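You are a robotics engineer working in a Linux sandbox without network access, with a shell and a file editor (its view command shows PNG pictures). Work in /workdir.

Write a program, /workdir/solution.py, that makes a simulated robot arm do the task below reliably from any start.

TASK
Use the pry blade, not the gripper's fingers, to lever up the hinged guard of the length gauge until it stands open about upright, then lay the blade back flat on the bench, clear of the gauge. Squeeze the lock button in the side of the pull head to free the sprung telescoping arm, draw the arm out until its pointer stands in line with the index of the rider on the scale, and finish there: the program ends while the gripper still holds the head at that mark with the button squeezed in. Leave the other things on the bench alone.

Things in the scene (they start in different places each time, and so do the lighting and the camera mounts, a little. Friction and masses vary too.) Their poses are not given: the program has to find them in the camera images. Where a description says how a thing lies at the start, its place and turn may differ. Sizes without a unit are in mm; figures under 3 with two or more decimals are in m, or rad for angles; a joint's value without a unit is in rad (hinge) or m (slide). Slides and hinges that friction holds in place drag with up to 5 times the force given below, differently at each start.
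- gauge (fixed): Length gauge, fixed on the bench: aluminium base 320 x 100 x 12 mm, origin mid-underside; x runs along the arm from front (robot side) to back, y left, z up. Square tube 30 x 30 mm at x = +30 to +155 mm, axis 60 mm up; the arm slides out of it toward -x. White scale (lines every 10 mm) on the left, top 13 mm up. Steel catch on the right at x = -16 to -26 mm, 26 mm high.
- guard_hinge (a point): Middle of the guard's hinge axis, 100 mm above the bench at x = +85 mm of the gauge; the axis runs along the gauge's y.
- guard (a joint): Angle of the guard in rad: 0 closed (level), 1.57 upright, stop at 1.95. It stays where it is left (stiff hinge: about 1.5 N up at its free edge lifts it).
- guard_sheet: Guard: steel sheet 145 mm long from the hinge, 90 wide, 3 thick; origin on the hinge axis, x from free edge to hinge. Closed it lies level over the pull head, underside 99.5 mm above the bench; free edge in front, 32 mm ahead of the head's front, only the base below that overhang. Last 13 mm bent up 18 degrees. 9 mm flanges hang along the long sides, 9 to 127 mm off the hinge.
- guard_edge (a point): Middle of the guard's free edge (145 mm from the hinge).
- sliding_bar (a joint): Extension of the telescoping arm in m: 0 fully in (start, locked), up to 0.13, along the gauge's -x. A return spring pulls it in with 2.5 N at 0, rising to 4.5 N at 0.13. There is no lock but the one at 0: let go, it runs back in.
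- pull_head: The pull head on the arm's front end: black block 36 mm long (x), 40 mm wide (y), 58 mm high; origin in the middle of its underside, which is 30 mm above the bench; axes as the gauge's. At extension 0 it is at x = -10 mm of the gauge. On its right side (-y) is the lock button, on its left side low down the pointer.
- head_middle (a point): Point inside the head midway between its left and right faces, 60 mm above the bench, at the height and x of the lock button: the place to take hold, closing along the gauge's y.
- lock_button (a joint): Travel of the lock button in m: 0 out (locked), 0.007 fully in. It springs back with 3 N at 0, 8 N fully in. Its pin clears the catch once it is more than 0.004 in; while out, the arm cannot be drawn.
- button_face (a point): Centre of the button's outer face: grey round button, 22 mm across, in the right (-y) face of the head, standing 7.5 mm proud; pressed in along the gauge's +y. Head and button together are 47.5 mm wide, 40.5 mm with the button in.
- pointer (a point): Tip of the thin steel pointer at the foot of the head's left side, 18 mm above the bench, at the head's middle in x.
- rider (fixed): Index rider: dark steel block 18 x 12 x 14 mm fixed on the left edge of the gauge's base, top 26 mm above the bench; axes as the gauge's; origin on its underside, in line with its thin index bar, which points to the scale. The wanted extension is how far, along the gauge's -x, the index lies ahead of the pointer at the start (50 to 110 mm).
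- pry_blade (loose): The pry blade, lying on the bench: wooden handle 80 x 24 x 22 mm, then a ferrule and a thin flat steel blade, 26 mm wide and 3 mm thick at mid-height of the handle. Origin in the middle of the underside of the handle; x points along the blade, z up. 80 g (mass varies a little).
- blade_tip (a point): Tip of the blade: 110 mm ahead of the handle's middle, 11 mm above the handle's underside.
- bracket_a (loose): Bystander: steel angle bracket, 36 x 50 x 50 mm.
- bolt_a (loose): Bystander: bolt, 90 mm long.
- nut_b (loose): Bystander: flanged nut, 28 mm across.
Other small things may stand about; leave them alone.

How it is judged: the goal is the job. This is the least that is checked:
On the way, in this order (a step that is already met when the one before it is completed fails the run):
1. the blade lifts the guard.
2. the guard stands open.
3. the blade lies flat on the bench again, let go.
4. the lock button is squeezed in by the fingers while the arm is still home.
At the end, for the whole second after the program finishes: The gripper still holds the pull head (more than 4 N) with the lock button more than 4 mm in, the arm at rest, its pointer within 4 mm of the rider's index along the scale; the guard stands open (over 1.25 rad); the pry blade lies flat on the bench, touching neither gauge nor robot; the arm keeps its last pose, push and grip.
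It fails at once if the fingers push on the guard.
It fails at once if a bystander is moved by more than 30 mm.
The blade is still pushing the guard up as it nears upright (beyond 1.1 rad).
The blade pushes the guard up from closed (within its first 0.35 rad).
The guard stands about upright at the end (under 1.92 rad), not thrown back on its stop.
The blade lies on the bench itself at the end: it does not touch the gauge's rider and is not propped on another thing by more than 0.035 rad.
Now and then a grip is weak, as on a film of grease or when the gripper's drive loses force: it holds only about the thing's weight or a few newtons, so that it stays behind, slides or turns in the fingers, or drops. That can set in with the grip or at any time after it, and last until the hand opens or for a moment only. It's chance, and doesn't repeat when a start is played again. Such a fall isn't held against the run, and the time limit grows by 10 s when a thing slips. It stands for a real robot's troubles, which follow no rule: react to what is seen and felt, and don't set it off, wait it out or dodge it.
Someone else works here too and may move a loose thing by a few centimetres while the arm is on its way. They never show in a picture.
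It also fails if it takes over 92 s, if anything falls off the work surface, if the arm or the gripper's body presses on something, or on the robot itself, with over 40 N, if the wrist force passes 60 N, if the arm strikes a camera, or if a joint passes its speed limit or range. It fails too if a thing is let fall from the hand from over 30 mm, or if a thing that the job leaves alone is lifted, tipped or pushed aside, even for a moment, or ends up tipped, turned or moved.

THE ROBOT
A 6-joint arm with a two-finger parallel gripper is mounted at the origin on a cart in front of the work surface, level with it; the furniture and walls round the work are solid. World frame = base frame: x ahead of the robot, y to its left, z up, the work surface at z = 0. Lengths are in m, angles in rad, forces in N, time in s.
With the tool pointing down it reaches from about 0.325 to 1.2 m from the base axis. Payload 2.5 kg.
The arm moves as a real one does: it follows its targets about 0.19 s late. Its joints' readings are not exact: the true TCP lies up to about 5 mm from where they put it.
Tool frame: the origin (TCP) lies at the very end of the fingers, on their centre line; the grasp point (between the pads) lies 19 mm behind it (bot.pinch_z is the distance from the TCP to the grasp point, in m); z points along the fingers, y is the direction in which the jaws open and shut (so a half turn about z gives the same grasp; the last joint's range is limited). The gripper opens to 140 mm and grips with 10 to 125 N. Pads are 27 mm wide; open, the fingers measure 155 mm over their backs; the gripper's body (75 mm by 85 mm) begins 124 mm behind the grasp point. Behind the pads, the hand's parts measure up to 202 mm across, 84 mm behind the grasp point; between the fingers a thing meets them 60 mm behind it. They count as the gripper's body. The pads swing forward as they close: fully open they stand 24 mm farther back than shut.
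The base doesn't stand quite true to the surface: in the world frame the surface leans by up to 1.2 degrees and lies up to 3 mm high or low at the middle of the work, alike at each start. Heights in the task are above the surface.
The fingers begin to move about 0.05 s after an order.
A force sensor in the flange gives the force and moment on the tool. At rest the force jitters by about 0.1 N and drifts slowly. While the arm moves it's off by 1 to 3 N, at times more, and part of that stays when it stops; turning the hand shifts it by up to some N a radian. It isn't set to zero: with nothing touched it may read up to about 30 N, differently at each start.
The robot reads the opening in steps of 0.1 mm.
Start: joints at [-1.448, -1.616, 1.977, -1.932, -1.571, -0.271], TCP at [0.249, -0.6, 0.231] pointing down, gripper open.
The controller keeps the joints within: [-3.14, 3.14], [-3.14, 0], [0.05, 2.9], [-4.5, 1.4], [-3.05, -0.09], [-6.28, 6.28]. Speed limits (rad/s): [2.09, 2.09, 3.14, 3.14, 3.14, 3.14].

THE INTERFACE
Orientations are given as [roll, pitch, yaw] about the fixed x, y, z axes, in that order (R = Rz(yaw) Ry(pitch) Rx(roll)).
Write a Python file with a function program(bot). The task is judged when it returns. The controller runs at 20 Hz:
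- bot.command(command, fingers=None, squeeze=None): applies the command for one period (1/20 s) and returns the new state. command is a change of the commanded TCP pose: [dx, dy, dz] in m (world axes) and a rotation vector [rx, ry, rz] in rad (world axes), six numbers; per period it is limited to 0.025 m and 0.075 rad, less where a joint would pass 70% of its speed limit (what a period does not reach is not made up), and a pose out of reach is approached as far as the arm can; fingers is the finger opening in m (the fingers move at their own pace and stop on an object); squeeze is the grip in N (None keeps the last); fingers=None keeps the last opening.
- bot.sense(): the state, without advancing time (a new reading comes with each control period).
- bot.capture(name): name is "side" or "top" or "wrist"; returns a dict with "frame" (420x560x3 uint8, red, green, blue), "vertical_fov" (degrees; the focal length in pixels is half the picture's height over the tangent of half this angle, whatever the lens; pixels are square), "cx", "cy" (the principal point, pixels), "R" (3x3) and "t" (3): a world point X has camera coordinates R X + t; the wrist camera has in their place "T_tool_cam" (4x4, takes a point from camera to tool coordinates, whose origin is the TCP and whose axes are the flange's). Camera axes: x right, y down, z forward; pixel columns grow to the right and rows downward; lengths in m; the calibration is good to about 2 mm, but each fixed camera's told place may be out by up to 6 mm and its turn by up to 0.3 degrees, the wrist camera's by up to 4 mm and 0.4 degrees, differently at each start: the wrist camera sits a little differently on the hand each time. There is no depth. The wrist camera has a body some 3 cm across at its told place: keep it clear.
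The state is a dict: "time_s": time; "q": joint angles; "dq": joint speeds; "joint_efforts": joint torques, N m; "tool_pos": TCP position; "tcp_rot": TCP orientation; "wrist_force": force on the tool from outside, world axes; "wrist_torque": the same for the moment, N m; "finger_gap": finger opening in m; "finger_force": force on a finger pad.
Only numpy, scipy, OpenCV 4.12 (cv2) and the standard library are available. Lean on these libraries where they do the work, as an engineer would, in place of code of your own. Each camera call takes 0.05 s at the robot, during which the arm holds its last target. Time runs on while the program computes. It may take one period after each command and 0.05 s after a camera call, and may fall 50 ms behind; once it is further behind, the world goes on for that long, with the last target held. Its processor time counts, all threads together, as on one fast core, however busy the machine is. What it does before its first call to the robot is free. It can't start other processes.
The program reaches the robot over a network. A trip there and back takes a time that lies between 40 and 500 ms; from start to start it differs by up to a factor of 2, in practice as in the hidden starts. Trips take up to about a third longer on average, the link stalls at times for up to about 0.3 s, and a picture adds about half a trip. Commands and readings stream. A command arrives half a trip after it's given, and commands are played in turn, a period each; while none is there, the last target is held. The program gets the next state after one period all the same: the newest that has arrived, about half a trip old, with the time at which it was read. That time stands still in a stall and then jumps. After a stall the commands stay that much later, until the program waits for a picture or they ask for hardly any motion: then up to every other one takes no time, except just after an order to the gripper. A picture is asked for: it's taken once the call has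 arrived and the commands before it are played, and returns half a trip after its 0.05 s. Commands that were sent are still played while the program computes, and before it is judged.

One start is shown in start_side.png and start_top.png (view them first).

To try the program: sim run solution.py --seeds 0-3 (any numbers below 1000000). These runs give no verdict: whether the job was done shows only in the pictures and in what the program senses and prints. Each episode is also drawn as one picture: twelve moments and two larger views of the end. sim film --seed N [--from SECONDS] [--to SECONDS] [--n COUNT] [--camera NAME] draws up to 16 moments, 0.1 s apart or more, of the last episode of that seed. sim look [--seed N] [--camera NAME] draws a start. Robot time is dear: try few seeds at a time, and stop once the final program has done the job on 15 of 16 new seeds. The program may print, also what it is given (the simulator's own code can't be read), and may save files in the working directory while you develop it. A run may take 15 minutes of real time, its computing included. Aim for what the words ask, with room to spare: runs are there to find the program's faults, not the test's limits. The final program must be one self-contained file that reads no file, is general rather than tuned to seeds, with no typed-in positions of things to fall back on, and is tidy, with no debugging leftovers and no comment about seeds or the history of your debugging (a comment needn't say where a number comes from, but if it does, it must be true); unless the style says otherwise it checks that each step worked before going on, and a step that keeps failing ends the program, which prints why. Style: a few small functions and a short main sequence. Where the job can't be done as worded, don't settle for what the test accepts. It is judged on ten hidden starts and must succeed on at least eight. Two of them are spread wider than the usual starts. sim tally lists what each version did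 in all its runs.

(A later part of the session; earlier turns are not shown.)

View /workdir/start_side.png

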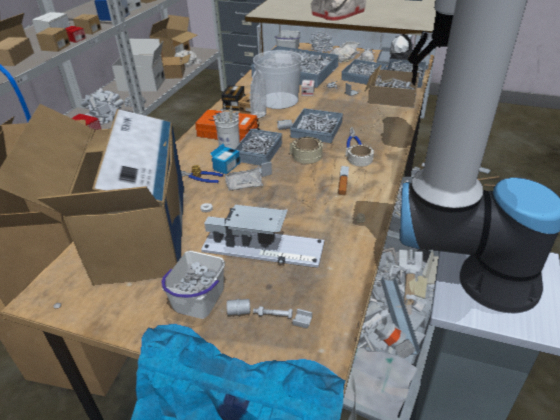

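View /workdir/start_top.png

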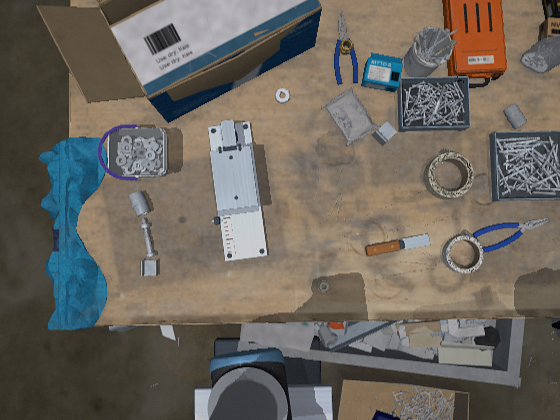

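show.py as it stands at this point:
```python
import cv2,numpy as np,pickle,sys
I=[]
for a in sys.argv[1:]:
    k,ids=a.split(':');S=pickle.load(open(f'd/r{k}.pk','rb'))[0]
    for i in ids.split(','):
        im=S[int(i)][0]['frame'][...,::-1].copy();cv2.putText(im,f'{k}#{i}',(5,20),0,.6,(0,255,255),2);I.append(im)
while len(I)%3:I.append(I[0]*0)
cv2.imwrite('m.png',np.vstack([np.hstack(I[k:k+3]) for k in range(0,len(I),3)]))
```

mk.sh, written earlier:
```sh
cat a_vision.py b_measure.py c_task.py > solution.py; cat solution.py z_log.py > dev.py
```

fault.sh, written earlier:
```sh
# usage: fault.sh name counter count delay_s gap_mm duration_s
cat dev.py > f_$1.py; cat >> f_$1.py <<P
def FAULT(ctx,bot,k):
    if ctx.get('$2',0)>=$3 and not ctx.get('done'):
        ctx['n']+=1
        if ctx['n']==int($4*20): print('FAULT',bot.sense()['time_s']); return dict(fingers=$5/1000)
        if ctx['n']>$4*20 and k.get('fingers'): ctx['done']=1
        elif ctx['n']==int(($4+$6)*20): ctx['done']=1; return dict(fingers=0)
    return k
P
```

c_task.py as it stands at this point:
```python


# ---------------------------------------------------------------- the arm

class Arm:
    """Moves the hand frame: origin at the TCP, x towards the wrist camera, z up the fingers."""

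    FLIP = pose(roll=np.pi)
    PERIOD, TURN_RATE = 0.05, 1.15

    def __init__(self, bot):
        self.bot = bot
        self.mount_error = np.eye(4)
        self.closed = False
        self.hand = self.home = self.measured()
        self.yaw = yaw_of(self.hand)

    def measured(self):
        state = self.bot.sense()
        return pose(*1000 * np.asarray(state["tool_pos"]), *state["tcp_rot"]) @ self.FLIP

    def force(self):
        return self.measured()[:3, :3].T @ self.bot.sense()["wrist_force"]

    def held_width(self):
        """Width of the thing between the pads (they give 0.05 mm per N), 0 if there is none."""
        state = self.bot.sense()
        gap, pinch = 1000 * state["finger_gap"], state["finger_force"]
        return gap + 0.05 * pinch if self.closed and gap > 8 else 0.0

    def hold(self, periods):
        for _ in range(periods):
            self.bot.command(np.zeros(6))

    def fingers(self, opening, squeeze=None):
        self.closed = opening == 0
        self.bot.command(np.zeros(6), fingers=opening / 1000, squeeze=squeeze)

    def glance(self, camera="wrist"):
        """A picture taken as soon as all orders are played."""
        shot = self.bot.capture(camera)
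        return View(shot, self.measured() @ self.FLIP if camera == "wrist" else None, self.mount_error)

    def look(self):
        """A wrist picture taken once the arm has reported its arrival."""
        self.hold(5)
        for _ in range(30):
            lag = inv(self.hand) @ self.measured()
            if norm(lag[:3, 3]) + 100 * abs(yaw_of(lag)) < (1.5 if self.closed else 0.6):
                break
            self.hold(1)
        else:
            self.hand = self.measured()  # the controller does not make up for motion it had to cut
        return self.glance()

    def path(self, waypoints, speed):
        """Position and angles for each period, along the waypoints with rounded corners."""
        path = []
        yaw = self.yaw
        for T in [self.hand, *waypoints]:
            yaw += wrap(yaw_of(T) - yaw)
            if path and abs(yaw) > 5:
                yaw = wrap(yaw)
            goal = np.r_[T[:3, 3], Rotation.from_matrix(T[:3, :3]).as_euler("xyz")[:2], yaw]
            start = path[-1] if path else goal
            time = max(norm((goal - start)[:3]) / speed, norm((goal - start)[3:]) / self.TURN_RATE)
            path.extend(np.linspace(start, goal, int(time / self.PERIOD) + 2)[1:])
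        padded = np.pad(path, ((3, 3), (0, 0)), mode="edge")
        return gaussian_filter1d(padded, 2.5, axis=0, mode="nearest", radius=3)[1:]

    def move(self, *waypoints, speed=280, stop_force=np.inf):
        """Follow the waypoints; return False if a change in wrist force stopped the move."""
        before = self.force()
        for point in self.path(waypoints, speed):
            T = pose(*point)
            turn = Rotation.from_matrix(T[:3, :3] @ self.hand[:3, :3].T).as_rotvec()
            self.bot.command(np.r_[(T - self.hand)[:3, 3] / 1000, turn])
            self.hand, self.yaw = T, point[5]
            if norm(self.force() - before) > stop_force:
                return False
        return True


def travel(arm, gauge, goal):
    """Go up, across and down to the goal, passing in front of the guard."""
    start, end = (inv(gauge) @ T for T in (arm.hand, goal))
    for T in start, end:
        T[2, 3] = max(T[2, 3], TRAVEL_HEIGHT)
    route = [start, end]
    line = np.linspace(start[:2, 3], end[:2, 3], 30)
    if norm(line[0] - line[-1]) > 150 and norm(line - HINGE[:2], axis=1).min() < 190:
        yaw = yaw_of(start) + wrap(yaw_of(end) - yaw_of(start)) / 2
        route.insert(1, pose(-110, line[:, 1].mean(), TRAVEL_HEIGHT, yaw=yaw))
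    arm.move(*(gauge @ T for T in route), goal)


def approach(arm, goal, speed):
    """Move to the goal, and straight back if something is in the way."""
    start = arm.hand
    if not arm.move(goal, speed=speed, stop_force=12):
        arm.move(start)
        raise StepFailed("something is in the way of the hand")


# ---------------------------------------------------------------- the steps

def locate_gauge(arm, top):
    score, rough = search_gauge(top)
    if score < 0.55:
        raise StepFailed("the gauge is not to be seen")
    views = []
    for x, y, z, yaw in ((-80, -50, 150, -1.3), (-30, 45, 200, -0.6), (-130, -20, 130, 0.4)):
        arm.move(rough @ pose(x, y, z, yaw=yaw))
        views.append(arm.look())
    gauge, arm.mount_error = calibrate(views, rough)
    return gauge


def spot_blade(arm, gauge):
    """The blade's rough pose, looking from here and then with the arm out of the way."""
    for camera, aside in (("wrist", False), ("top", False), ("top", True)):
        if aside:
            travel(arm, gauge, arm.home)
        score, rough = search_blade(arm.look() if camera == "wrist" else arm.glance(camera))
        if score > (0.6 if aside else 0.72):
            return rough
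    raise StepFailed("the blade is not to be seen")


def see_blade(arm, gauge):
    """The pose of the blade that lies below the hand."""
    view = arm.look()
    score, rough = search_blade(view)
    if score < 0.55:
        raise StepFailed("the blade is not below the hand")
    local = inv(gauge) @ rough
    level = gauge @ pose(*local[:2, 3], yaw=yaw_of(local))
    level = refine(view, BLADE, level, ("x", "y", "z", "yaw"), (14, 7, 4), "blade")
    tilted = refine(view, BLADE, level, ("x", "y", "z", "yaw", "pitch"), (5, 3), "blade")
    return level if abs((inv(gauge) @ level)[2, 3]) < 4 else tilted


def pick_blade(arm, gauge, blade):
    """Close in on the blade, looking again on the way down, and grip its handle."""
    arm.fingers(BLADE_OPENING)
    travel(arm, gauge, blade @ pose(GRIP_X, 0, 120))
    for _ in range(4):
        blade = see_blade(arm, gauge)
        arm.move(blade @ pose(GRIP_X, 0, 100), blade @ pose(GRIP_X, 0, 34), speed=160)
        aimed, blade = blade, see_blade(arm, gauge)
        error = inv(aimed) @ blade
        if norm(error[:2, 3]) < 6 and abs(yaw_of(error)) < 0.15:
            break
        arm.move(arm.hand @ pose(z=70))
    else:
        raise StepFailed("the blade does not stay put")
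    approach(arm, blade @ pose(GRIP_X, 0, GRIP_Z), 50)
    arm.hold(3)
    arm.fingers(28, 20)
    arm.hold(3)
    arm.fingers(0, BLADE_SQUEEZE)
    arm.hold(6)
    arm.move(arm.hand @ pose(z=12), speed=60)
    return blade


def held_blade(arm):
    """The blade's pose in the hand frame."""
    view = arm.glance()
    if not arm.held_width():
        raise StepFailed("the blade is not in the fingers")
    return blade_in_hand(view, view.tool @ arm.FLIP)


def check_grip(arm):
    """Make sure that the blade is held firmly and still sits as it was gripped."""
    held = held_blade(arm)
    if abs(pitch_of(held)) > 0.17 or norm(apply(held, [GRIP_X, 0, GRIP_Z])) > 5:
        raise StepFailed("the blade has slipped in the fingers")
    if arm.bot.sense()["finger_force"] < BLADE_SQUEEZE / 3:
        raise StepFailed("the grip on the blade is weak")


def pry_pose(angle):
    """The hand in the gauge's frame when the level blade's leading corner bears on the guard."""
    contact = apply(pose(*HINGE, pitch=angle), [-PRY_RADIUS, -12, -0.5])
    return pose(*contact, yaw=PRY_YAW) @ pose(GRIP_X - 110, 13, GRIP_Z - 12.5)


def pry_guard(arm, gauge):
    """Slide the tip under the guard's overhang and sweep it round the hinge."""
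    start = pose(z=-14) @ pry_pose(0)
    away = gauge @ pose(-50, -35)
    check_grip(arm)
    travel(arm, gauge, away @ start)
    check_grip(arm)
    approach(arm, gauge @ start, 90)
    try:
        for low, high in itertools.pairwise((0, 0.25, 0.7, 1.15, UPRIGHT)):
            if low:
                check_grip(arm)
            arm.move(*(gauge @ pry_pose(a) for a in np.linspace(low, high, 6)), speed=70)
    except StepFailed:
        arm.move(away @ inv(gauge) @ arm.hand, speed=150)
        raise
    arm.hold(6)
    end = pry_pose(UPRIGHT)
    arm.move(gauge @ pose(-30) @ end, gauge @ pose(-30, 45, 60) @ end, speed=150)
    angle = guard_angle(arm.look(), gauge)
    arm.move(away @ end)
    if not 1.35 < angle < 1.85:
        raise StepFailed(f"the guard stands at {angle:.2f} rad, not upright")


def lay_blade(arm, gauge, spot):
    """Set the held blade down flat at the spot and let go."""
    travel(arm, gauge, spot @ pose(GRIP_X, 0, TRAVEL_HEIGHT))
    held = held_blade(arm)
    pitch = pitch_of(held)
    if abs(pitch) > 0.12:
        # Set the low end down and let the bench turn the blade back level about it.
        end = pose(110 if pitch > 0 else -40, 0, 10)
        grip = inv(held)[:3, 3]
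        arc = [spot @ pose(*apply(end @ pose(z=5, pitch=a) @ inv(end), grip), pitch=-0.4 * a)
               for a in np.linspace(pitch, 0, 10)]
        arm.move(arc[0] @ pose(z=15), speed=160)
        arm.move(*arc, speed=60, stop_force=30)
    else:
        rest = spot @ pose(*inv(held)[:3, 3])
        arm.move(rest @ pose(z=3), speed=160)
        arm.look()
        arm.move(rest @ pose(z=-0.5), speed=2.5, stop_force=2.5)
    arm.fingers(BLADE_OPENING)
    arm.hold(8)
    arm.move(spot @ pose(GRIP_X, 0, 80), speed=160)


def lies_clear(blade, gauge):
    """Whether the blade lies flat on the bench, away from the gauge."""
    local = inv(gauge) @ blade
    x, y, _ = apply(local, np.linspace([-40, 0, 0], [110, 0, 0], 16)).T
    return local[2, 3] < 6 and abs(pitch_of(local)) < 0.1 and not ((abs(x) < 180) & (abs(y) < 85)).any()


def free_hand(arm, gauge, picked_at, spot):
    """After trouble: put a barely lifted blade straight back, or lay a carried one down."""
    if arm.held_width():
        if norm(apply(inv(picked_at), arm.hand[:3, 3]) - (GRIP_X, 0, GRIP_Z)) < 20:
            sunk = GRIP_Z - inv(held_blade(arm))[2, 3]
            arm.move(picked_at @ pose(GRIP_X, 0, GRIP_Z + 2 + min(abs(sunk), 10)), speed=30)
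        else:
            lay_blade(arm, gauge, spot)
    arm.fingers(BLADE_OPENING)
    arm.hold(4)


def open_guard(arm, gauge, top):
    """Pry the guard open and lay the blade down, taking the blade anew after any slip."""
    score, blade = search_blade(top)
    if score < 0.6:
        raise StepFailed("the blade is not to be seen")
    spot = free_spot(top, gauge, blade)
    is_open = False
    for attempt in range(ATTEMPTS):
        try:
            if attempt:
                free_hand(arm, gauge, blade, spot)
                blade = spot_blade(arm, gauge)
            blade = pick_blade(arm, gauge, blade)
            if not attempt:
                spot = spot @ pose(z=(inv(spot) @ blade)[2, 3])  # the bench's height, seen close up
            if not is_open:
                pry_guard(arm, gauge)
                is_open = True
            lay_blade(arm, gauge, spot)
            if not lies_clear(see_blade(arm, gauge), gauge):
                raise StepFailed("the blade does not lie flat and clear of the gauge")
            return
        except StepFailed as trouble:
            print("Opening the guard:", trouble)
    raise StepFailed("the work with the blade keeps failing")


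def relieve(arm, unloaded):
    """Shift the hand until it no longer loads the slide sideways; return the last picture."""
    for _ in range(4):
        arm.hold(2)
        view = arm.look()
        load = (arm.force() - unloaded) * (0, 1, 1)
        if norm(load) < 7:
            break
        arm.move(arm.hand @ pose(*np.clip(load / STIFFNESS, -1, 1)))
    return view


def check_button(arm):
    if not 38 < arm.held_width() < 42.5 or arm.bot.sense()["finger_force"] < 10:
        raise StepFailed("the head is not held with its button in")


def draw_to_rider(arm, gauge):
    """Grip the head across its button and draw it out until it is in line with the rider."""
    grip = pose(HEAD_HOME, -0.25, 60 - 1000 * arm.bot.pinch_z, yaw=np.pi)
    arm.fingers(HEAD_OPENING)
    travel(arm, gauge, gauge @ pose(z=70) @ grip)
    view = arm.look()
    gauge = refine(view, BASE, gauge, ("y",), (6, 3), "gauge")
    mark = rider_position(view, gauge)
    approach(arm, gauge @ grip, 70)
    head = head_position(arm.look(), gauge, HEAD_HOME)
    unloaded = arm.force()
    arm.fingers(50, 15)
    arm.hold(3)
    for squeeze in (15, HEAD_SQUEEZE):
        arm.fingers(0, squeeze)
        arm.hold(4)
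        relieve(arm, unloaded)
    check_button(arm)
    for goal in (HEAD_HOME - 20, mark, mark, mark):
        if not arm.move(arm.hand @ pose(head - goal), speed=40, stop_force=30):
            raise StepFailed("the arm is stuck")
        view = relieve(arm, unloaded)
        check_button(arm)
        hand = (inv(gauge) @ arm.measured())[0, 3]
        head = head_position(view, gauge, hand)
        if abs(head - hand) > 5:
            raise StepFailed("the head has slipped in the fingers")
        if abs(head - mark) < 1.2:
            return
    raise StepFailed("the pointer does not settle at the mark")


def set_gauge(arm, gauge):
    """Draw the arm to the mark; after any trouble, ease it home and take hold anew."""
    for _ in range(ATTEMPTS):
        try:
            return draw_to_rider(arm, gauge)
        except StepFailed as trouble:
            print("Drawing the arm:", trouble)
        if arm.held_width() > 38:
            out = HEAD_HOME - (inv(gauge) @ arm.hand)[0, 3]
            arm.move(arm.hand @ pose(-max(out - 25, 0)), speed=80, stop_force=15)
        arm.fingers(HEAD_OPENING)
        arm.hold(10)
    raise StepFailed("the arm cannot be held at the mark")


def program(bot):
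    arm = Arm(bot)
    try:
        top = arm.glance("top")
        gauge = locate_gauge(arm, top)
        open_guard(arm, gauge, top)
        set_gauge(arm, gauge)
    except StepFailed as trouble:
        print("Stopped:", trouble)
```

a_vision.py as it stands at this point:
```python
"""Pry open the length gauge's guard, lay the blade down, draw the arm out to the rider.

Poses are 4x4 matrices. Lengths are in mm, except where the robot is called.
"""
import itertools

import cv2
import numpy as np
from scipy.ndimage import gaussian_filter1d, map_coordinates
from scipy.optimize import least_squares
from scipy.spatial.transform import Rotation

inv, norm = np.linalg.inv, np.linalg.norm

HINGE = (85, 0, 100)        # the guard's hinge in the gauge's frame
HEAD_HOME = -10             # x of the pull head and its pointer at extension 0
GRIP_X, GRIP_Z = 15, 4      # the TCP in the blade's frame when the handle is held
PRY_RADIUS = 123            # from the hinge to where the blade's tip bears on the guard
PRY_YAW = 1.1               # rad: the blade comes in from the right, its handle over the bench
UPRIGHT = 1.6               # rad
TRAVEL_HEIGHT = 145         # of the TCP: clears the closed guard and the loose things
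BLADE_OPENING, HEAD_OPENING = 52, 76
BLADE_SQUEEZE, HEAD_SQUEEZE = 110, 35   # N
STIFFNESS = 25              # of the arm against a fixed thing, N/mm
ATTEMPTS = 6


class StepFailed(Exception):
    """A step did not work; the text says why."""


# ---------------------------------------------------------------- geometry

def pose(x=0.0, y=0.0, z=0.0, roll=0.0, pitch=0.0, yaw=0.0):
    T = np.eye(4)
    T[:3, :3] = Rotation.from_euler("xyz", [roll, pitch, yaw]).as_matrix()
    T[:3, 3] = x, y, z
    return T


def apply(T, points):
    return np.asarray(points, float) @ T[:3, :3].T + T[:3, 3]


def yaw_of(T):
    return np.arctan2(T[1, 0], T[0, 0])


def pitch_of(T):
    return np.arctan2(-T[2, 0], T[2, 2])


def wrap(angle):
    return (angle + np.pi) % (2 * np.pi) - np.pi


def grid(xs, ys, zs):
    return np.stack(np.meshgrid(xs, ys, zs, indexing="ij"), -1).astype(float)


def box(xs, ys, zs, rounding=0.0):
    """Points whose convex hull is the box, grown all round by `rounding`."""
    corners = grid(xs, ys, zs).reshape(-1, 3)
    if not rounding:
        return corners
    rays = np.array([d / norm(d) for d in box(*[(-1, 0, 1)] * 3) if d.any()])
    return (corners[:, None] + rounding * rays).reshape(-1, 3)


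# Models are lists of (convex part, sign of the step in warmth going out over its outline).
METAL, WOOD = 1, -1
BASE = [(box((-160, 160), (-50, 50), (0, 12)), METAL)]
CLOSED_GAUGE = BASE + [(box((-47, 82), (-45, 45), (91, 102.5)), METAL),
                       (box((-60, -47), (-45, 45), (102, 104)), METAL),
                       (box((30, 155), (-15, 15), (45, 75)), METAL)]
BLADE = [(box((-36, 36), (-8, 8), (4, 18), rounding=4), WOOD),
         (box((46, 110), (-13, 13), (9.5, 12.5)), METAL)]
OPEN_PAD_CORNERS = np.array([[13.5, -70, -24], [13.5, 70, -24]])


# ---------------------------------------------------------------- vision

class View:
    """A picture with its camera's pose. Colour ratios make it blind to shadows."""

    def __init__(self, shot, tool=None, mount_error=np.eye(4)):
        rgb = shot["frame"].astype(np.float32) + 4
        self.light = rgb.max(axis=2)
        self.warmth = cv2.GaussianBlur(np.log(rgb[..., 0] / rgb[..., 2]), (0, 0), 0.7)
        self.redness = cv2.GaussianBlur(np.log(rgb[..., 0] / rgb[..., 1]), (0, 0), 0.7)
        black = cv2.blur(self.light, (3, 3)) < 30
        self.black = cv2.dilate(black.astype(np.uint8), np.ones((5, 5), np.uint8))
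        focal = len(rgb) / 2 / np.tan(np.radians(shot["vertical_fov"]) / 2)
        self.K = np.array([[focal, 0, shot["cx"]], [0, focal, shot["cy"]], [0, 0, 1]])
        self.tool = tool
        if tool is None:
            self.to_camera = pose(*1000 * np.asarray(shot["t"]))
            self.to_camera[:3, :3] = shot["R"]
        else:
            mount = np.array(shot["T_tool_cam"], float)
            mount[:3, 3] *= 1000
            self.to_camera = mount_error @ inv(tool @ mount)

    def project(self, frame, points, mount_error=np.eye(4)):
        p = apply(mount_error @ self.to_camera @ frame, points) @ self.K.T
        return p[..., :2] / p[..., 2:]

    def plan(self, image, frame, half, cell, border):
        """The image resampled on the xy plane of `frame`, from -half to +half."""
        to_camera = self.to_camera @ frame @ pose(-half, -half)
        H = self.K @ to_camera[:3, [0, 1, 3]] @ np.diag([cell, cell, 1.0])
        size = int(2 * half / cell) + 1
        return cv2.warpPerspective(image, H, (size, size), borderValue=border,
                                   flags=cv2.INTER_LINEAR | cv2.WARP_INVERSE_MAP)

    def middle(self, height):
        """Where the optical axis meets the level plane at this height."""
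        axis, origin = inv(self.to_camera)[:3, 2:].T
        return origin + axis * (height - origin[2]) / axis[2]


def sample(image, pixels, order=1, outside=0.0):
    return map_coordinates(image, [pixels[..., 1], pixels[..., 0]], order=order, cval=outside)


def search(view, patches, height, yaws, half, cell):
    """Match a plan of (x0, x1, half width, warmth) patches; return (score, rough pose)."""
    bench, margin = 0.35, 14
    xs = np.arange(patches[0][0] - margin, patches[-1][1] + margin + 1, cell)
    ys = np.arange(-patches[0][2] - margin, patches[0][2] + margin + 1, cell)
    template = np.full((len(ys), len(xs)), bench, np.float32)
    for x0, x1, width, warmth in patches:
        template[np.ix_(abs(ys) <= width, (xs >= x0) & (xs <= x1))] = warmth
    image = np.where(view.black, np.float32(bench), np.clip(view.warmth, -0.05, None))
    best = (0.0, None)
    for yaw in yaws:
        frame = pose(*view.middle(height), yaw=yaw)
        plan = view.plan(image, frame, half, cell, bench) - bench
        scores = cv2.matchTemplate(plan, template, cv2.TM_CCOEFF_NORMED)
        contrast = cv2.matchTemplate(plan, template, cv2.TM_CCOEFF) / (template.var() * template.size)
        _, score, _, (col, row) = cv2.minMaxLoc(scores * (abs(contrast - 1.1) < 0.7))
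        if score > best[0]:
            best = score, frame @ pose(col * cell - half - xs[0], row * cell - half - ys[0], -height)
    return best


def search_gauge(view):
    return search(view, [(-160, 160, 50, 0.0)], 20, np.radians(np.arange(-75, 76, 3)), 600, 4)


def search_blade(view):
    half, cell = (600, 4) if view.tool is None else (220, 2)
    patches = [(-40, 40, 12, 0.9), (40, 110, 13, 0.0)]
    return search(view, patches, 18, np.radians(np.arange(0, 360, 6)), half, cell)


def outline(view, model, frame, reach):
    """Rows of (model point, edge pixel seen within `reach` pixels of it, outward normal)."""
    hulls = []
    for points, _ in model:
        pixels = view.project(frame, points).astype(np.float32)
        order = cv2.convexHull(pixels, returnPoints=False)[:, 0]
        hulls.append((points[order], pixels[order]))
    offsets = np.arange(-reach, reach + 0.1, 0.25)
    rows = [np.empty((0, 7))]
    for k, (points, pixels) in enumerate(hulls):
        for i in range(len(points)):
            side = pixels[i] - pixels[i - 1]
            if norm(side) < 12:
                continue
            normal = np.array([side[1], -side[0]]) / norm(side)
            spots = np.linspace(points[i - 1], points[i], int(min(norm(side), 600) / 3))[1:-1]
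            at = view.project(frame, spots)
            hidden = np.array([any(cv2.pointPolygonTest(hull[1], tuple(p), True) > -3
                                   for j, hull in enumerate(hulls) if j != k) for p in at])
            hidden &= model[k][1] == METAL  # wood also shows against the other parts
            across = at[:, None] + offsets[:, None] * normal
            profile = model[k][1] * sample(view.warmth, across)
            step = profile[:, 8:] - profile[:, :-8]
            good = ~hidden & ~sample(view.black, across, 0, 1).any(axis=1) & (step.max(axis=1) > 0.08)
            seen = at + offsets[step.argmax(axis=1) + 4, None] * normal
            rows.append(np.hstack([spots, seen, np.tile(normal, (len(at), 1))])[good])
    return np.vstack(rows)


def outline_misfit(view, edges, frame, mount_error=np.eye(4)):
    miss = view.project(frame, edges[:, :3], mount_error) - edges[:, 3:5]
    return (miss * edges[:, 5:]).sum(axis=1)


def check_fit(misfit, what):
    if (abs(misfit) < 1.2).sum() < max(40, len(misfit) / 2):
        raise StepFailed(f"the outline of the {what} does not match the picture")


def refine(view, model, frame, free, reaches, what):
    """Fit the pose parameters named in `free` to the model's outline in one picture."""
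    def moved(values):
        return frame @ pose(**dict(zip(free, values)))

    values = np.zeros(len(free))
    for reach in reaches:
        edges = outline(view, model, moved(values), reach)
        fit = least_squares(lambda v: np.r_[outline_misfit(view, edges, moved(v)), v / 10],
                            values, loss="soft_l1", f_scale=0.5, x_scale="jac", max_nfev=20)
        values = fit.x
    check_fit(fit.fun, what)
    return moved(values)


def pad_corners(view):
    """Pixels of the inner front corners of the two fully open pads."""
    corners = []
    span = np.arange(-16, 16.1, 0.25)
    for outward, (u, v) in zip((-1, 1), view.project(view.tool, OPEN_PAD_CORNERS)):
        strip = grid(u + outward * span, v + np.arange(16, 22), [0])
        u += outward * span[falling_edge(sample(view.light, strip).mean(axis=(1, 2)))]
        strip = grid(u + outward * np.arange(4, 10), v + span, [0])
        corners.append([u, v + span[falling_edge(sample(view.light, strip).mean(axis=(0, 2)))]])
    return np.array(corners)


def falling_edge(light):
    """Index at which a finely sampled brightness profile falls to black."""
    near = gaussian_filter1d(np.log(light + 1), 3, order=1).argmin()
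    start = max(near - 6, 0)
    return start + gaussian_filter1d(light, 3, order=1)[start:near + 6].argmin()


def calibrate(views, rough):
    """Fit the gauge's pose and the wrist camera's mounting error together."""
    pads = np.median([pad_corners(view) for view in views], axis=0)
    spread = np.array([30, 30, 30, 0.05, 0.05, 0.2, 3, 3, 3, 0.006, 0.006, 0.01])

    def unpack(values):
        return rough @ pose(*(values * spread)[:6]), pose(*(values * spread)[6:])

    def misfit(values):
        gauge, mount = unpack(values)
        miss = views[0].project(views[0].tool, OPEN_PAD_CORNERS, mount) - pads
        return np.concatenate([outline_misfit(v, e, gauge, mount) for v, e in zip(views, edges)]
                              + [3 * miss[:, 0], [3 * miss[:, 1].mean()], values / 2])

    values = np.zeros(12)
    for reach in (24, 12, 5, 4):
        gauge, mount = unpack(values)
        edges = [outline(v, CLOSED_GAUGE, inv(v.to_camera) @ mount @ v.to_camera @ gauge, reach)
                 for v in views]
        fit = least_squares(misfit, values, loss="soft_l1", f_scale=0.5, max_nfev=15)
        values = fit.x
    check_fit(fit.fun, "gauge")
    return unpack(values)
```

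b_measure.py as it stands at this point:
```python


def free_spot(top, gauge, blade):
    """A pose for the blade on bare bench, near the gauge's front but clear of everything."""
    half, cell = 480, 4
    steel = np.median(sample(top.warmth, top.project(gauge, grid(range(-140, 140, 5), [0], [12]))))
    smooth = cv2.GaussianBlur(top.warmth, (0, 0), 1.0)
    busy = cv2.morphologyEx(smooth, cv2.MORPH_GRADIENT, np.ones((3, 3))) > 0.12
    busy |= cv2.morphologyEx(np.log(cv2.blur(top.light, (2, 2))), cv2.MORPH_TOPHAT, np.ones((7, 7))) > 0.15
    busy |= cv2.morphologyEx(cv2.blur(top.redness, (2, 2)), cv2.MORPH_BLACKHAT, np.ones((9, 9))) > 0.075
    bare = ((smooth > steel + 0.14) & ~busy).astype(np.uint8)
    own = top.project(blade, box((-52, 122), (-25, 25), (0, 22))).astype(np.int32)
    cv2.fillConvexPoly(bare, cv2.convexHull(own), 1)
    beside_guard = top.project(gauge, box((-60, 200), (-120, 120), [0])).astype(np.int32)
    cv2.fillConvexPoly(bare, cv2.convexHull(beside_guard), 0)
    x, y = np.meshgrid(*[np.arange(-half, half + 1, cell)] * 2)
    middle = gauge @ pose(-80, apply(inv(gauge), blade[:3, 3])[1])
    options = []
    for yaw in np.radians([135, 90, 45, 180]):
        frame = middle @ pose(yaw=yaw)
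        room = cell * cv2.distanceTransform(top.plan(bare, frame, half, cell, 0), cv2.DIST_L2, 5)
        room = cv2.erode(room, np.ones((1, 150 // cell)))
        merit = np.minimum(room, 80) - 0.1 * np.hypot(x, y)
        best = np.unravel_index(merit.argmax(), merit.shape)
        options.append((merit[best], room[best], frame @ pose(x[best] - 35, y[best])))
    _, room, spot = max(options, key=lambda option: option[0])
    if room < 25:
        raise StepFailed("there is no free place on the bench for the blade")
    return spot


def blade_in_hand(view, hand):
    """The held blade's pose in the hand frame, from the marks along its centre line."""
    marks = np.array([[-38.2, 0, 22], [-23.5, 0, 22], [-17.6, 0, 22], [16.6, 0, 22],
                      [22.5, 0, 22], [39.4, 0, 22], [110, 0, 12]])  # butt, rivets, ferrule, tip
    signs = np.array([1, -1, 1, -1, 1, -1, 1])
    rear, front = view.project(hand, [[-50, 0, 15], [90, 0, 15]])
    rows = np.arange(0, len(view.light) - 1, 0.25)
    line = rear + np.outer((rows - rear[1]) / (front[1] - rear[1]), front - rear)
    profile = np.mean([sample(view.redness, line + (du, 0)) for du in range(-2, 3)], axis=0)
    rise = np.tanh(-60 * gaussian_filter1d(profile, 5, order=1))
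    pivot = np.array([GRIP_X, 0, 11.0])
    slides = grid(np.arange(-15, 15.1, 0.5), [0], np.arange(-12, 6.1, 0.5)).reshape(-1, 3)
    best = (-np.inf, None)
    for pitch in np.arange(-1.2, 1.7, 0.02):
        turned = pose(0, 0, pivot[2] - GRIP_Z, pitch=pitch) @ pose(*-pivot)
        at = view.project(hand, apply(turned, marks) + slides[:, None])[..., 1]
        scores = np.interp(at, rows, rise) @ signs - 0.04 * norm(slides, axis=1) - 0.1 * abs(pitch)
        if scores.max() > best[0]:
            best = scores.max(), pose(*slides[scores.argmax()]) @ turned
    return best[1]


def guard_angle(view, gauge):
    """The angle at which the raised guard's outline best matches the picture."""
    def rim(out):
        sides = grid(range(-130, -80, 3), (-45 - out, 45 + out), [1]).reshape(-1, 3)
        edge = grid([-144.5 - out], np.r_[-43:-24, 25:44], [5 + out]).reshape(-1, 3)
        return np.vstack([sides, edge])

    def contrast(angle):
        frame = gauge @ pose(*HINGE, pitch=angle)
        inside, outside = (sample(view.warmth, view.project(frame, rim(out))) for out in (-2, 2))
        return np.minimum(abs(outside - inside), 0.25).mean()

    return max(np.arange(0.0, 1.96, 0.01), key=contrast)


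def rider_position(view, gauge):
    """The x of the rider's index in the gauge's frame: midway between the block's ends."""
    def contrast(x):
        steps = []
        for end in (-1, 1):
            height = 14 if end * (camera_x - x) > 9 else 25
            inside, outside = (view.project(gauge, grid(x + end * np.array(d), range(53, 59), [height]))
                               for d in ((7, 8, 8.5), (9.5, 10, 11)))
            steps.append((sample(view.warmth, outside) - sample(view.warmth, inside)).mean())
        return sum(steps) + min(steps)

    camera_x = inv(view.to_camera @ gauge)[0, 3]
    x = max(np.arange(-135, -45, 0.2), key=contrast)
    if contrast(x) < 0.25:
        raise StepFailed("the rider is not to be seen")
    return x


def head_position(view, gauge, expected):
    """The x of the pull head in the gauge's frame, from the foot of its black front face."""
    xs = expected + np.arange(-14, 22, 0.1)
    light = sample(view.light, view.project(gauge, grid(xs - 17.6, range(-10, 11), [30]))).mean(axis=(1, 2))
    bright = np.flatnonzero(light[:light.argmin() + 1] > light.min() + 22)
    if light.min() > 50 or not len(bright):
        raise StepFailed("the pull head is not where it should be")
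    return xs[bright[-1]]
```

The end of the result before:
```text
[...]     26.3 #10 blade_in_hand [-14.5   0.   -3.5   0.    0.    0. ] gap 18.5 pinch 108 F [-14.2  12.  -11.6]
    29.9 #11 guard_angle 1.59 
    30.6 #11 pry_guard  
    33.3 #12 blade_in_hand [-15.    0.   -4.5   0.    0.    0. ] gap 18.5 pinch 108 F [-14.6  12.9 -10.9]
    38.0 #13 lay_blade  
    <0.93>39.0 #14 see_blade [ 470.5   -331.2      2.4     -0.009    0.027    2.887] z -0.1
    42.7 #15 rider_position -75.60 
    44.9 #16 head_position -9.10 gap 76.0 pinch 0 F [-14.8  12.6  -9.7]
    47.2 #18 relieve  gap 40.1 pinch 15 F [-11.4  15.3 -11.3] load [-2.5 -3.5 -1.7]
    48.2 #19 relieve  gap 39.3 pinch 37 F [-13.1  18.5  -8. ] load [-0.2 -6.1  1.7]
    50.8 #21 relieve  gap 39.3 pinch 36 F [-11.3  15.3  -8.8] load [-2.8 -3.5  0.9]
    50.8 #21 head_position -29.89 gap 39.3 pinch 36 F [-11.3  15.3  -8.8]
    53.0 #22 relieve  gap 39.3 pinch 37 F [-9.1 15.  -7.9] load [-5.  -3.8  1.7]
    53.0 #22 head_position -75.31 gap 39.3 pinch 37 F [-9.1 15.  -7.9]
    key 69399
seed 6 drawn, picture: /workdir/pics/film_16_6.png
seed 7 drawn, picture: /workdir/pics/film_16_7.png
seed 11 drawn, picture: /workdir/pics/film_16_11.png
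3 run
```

```bash
cd /workdir; python3 show.py 69399:7,8,9,10,11,22; sim film --seed 11 --from 19 --to 44 --n 16 --camera side
```

View /workdir/m.png

```text
picture: /workdir/pics/part_0_11.png
```

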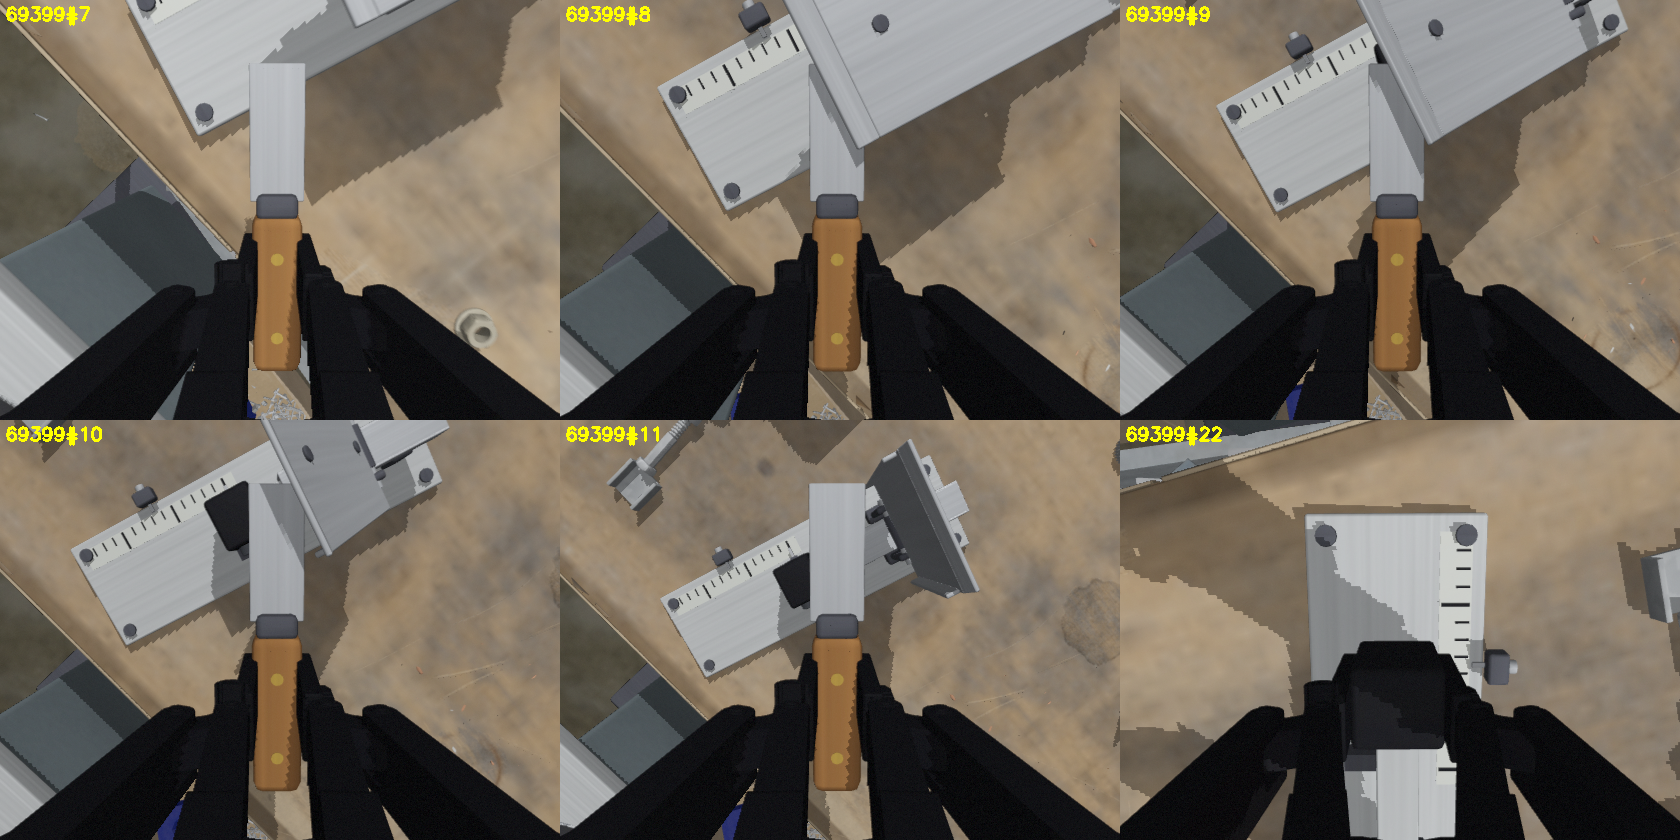

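```bash
cd /workdir; cat > ed.py <<'E'
def sub(s,a,b,new):
    i=s.index(a);j=s.index(b,i) if b else len(s);return s[:i]+new+s[j:]
def rep(s,a,b):
    assert a in s,a
    return s.replace(a,b)
E
python3 - <<'E'
from ed import *
s=open('c_task.py').read()
s=rep(s,"pose(-50, -35)","pose(-22, -60)")
s=rep(s,"    approach(arm, gauge @ grip, 70)\n    head = head_position(arm.look(), gauge, HEAD_HOME)\n","    head = head_position(view, gauge, HEAD_HOME)\n    approach(arm, gauge @ pose(head - HEAD_HOME) @ grip, 70)\n    arm.look()\n")
s=rep(s,"(HEAD_HOME - 20, mark,","(head - 15, mark,")
s=rep(s,"out - 25","out - 35")
open('c_task.py','w').write(s)
s=open('a_vision.py').read()
s=rep(s,"PRY_YAW = 1.1 ","PRY_YAW = 1.2 ")
open('a_vision.py','w').write(s)
s=open('b_measure.py').read()
s=sub(s,"    xs = expected +",None,'''    xs = expected + np.arange(-35, 20, 0.1)
    foot = view.project(gauge, grid(xs - 17.8, range(-10, 11), [30]))
    light = sample(view.light, foot).mean(axis=(1, 2))
    dark = light < light.min() + 22
    edges = np.flatnonzero(dark[1:] & ~dark[:-1])
    edges = [i for i in edges if xs[i] > -132 and dark[i + 1:i + 60].all()]
    if light.min() > 55 or not edges:
        raise StepFailed("the pull head is not where it should be")
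    return xs[edges[0]]
''')
open('b_measure.py','w').write(s)
E
sh mk.sh
sh fault.sh C blade_in_hand 3 0.3 27 0.8; sh fault.sh E blade_in_hand 5 0.2 27 0.8; sh fault.sh D head_position 2 0.8 50 0.7
F='grep -v -e relieve -e free_spot'
sim run f_C.py --seeds 9|$F; sim run f_E.py --seeds 10|$F; sim run f_D.py --seeds 8|$F
```

```text
seed 9: ran (60.34 s, 2.79 s of it while the program computed)
  peaks (forces smoothed over 0.04 s; joint_speed as a share of its limit): {'wrist_N': 18.07, 'joint_speed': 0.42}; upsets: ['pry_blade was moved 22 mm at 9.1 s']
  printed:
    7.8 #3 calibrate [601.1    76.      7.1    -0.001  -0.028   0.198] [-0.8    0.3   -0.7    0.003  0.003 -0.007] 
    <0.93>10.3 #4 see_blade [ 534.    -224.8      4.2     -0.018   -0.021    0.882] z 0.3
    <0.93>12.1 #5 see_blade [ 534.4   -224.7      4.3     -0.018   -0.021    0.882] z 0.4
    14.7 #6 blade_in_hand [-15.    0.   -4.5   0.    0.    0. ] gap 18.4 pinch 108 F [-12.9  -1.7 -14. ]
    16.6 #7 blade_in_hand [-15.    0.   -4.5   0.    0.    0. ] gap 18.4 pinch 108 F [-15.4  -2.2 -14.1]
    19.1 #8 blade_in_hand [-15.2    0.    -4.2    0.     0.02   0.  ] gap 18.4 pinch 108 F [-15.8  -2.3 -16.3]
    FAULT 19.4083
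    Opening the guard: the blade is not in the fingers
    <0.88><0.88>24.1 #11 see_blade [552.8   -58.1    -0.3    -0.027  -0.196   1.455] z -5.5
    <0.88>25.9 #12 see_blade [553.1   -57.      3.     -0.027  -0.008   1.45 ] z -2.1
    28.5 #13 blade_in_hand [-15.2    0.    -3.7    0.     0.02   0.  ] gap 18.8 pinch 108 F [-15.7  -1.9 -13. ]
    30.2 #14 blade_in_hand [-14.    0.   -1.5   0.    0.    0. ] gap 18.8 pinch 109 F [-15.5  -1.4 -12.5]
    32.7 #15 blade_in_hand [-15.2    0.    -3.7    0.     0.02   0.  ] gap 18.8 pinch 109 F [-16.1  -1.6 -13.6]
    34.5 #16 blade_in_hand [-15.2    0.    -3.7    0.     0.02   0.  ] gap 18.8 pinch 108 F [-16.9  -1.7 -16.7]
    36.3 #17 blade_in_hand [-15.2    0.    -3.7    0.     0.02   0.  ] gap 18.8 pinch 109 F [-17.2  -2.  -15. ]
    39.6 #18 guard_angle 1.59 
    40.3 #18 pry_guard  
    42.1 #19 blade_in_hand [-13.8    0.    -1.8    0.    -0.02   0.  ] gap 18.8 pinch 109 F [-17.4  -2.3 -13.6]
    46.7 #20 lay_blade  
    <0.95>47.5 #21 see_blade [ 603.4   -240.9      6.1     -0.028    0.001    1.768] z 0.4
    50.5 #22 rider_position -77.40 
    50.5 #22 head_position -9.70 gap 76.0 pinch 0 F [-15.   -8.8 -11.8]
    56.6 #27 head_position -24.08 gap 39.3 pinch 37 F [-12.3  -3.8 -13.1]
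    59.0 #28 head_position -77.21 gap 39.3 pinch 37 F [-11.8  -2.6 -11.8]
    key 9651
seed 9 drawn, picture: /workdir/pics/film_17_9.png
1 run
seed 10: ran (88.27 s, 4.37 s of it while the program computed)
  peaks (forces smoothed over 0.04 s; joint_speed as a share of its limit): {'wrist_N': 15.84, 'joint_speed': 0.44}
  printed:
    7.8 #3 calibrate [588.7   -36.      6.      0.009  -0.026  -0.241] [-4.4    1.2    2.4   -0.001 -0.001 -0.009] 
    <0.96>11.8 #4 see_blade [ 514.    -316.7      3.8      0.012    0.025   -2.612] z 0.5
    <0.97>13.5 #5 see_blade [ 513.8   -316.7      3.5      0.012    0.025   -2.611] z 0.1
    16.1 #6 blade_in_hand [-15.    0.   -4.5   0.    0.    0. ] gap 18.4 pinch 108 F [ 8.1 30.4 15.3]
    20.8 #7 blade_in_hand [-15.    0.   -4.5   0.    0.    0. ] gap 18.4 pinch 108 F [ 9.2 24.6 15.6]
    23.3 #8 blade_in_hand [-15.    0.   -4.5   0.    0.    0. ] gap 18.4 pinch 108 F [ 9.5 24.3 11.6]
    25.2 #9 blade_in_hand [-15.    0.   -4.5   0.    0.    0. ] gap 18.4 pinch 108 F [ 7.5 25.9 12.3]
    27.1 #10 blade_in_hand [-15.    0.   -4.5   0.    0.    0. ] gap 18.4 pinch 108 F [ 5.8 25.2 13.8]
    FAULT 27.25
    30.4 #11 guard_angle 1.13 
    Opening the guard: the guard stands at 1.13 rad, not upright
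    <0.91><0.90>33.9 #13 see_blade [ 556.2   -175.2     -2.1     -0.022   -0.166    0.96 ] z -6.9
    <0.91>35.6 #14 see_blade [ 557.5   -173.7      3.4     -0.022   -0.018    0.96 ] z -1.5
    38.2 #15 blade_in_hand [-20.1    0.    10.7    0.     0.86   0.  ] gap 23.7 pinch 5 F [ 8.9 24.5 15.1]
    Opening the guard: the blade has slipped in the fingers
    38.6 #16 blade_in_hand [-19.     0.    11.6    0.     0.88   0.  ] gap 23.7 pinch 5 F [ 8.9 24.9 15.3]
    <0.91><0.90>41.9 #18 see_blade [ 555.1   -176.4      1.      -0.021   -0.018    0.955] z -3.8
    <0.91>43.6 #19 see_blade [ 555.9   -175.8      5.4     -0.021   -0.018    0.957] z 0.5
    46.2 #20 blade_in_hand [-18.8    0.    11.     0.     0.82   0.  ] gap 18.5 pinch 108 F [ 9.1 24.7 15.3]
    Opening the guard: the blade has slipped in the fingers
    46.6 #21 blade_in_hand [-18.8    0.    11.     0.     0.82   0.  ] gap 18.5 pinch 108 F [ 9.1 24.3 15.9]
    <0.91><0.90>50.0 #23 see_blade [ 554.4   -175.9     -5.4     -0.022   -0.225    0.963] z -10.2
    <0.90>51.8 #24 see_blade [ 556.6   -173.1      3.6     -0.022   -0.018    0.963] z -1.2
    54.4 #25 blade_in_hand [-14.5   0.   -4.    0.    0.    0. ] gap 18.7 pinch 108 F [ 9.4 25.4 15.2]
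    56.3 #26 blade_in_hand [-14.   0.  -3.   0.   0.   0.] gap 18.7 pinch 108 F [ 9.6 24.8 15.6]
    58.8 #27 blade_in_hand [-14.5   0.   -4.    0.    0.    0. ] gap 18.7 pinch 108 F [ 8.7 25.1 14.8]
    60.6 #28 blade_in_hand [-13.8    0.    -2.8    0.    -0.02   0.  ] gap 18.7 pinch 108 F [ 8.9 25.3 15.5]
    62.5 #29 blade_in_hand [-14.5   0.   -4.    0.    0.    0. ] gap 18.7 pinch 108 F [ 6.4 25.2 14.4]
    65.8 #30 guard_angle 1.59 
    66.5 #30 pry_guard  
    68.5 #31 blade_in_hand [-14.   0.  -3.   0.   0.   0.] gap 18.7 pinch 108 F [11.4 27.6 16.1]
    73.3 #32 lay_blade  
    <0.95>74.2 #33 see_blade [ 460.5   -326.3      2.9     -0.025    0.013    2.116] z 1.1
    77.0 #34 rider_position -89.40 
    77.0 #34 head_position -9.10 gap 76.0 pinch 0 F [10.7 30.1 17. ]
    83.3 #39 head_position -23.91 gap 39.3 pinch 36 F [15.3 34.1 16.6]
    86.9 #41 head_position -89.11 gap 39.3 pinch 36 F [15.8 32.8 17.4]
    key 11504
seed 10 drawn, picture: /workdir/pics/film_18_10.png
1 run
seed 8: ran (66.52 s, 2.08 s of it while the program computed)
  peaks (forces smoothed over 0.04 s; joint_speed as a share of its limit): {'wrist_N': 15.99, 'joint_speed': 0.44}; upsets: ['pry_blade was moved 16 mm at 9.8 s']
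  printed:
    7.8 #3 calibrate [610.6    60.1     6.9     0.004  -0.028  -0.049] [-3.8    0.4   -0.4   -0.003  0.005 -0.004] 
    <0.94>11.5 #4 see_blade [ 553.1   -225.3      4.9     -0.017    0.022    2.547] z 0.2
    <0.94>13.2 #5 see_blade [ 553.2   -225.1      4.4     -0.017    0.022    2.548] z -0.2
    15.8 #6 blade_in_hand [-15.    0.   -4.5   0.    0.    0. ] gap 18.5 pinch 108 F [ 4.4 15.4 12.5]
    18.6 #7 blade_in_hand [-15.   0.  -4.   0.   0.   0.] gap 18.5 pinch 108 F [12.2  9.  13.7]
    21.1 #8 blade_in_hand [-15.   0.  -4.   0.   0.   0.] gap 18.4 pinch 108 F [11.1  8.8  8.4]
    22.9 #9 blade_in_hand [-15.   0.  -4.   0.   0.   0.] gap 18.4 pinch 108 F [8.6 8.3 9.2]
    24.6 #10 blade_in_hand [-15.   0.  -4.   0.   0.   0.] gap 18.4 pinch 108 F [ 8.3  8.5 11.6]
    28.0 #11 guard_angle 1.59 
    28.7 #11 pry_guard  
    31.2 #12 blade_in_hand [-15.    0.   -4.5   0.    0.    0. ] gap 18.4 pinch 108 F [ 0.1 14.9 13. ]
    35.9 #13 lay_blade  
    <0.92>36.7 #14 see_blade [ 582.8   -161.7      6.      -0.004    0.028    3.093] z 0.4
    39.3 #15 rider_position -111.40 
    39.3 #15 head_position -9.50 gap 76.0 pinch 0 F [ 0.3 14.5 14.5]
    45.5 #20 head_position -24.10 gap 39.3 pinch 37 F [ 3.1 18.1 13.9]
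    FAULT 46.25
    Drawing the arm: the pull head is not where it should be
    55.9 #23 rider_position -111.40 
    55.9 #23 head_position -9.50 gap 76.0 pinch 0 F [ 0.4 14.4 14.5]
    62.1 #28 head_position -24.11 gap 39.3 pinch 37 F [ 3.8 17.5 13.7]
    65.2 #29 head_position -110.96 gap 39.3 pinch 37 F [ 5.5 19.4 17.1]
    key 40955
seed 8 drawn, picture: /workdir/pics/film_19_8.png
1 run
```

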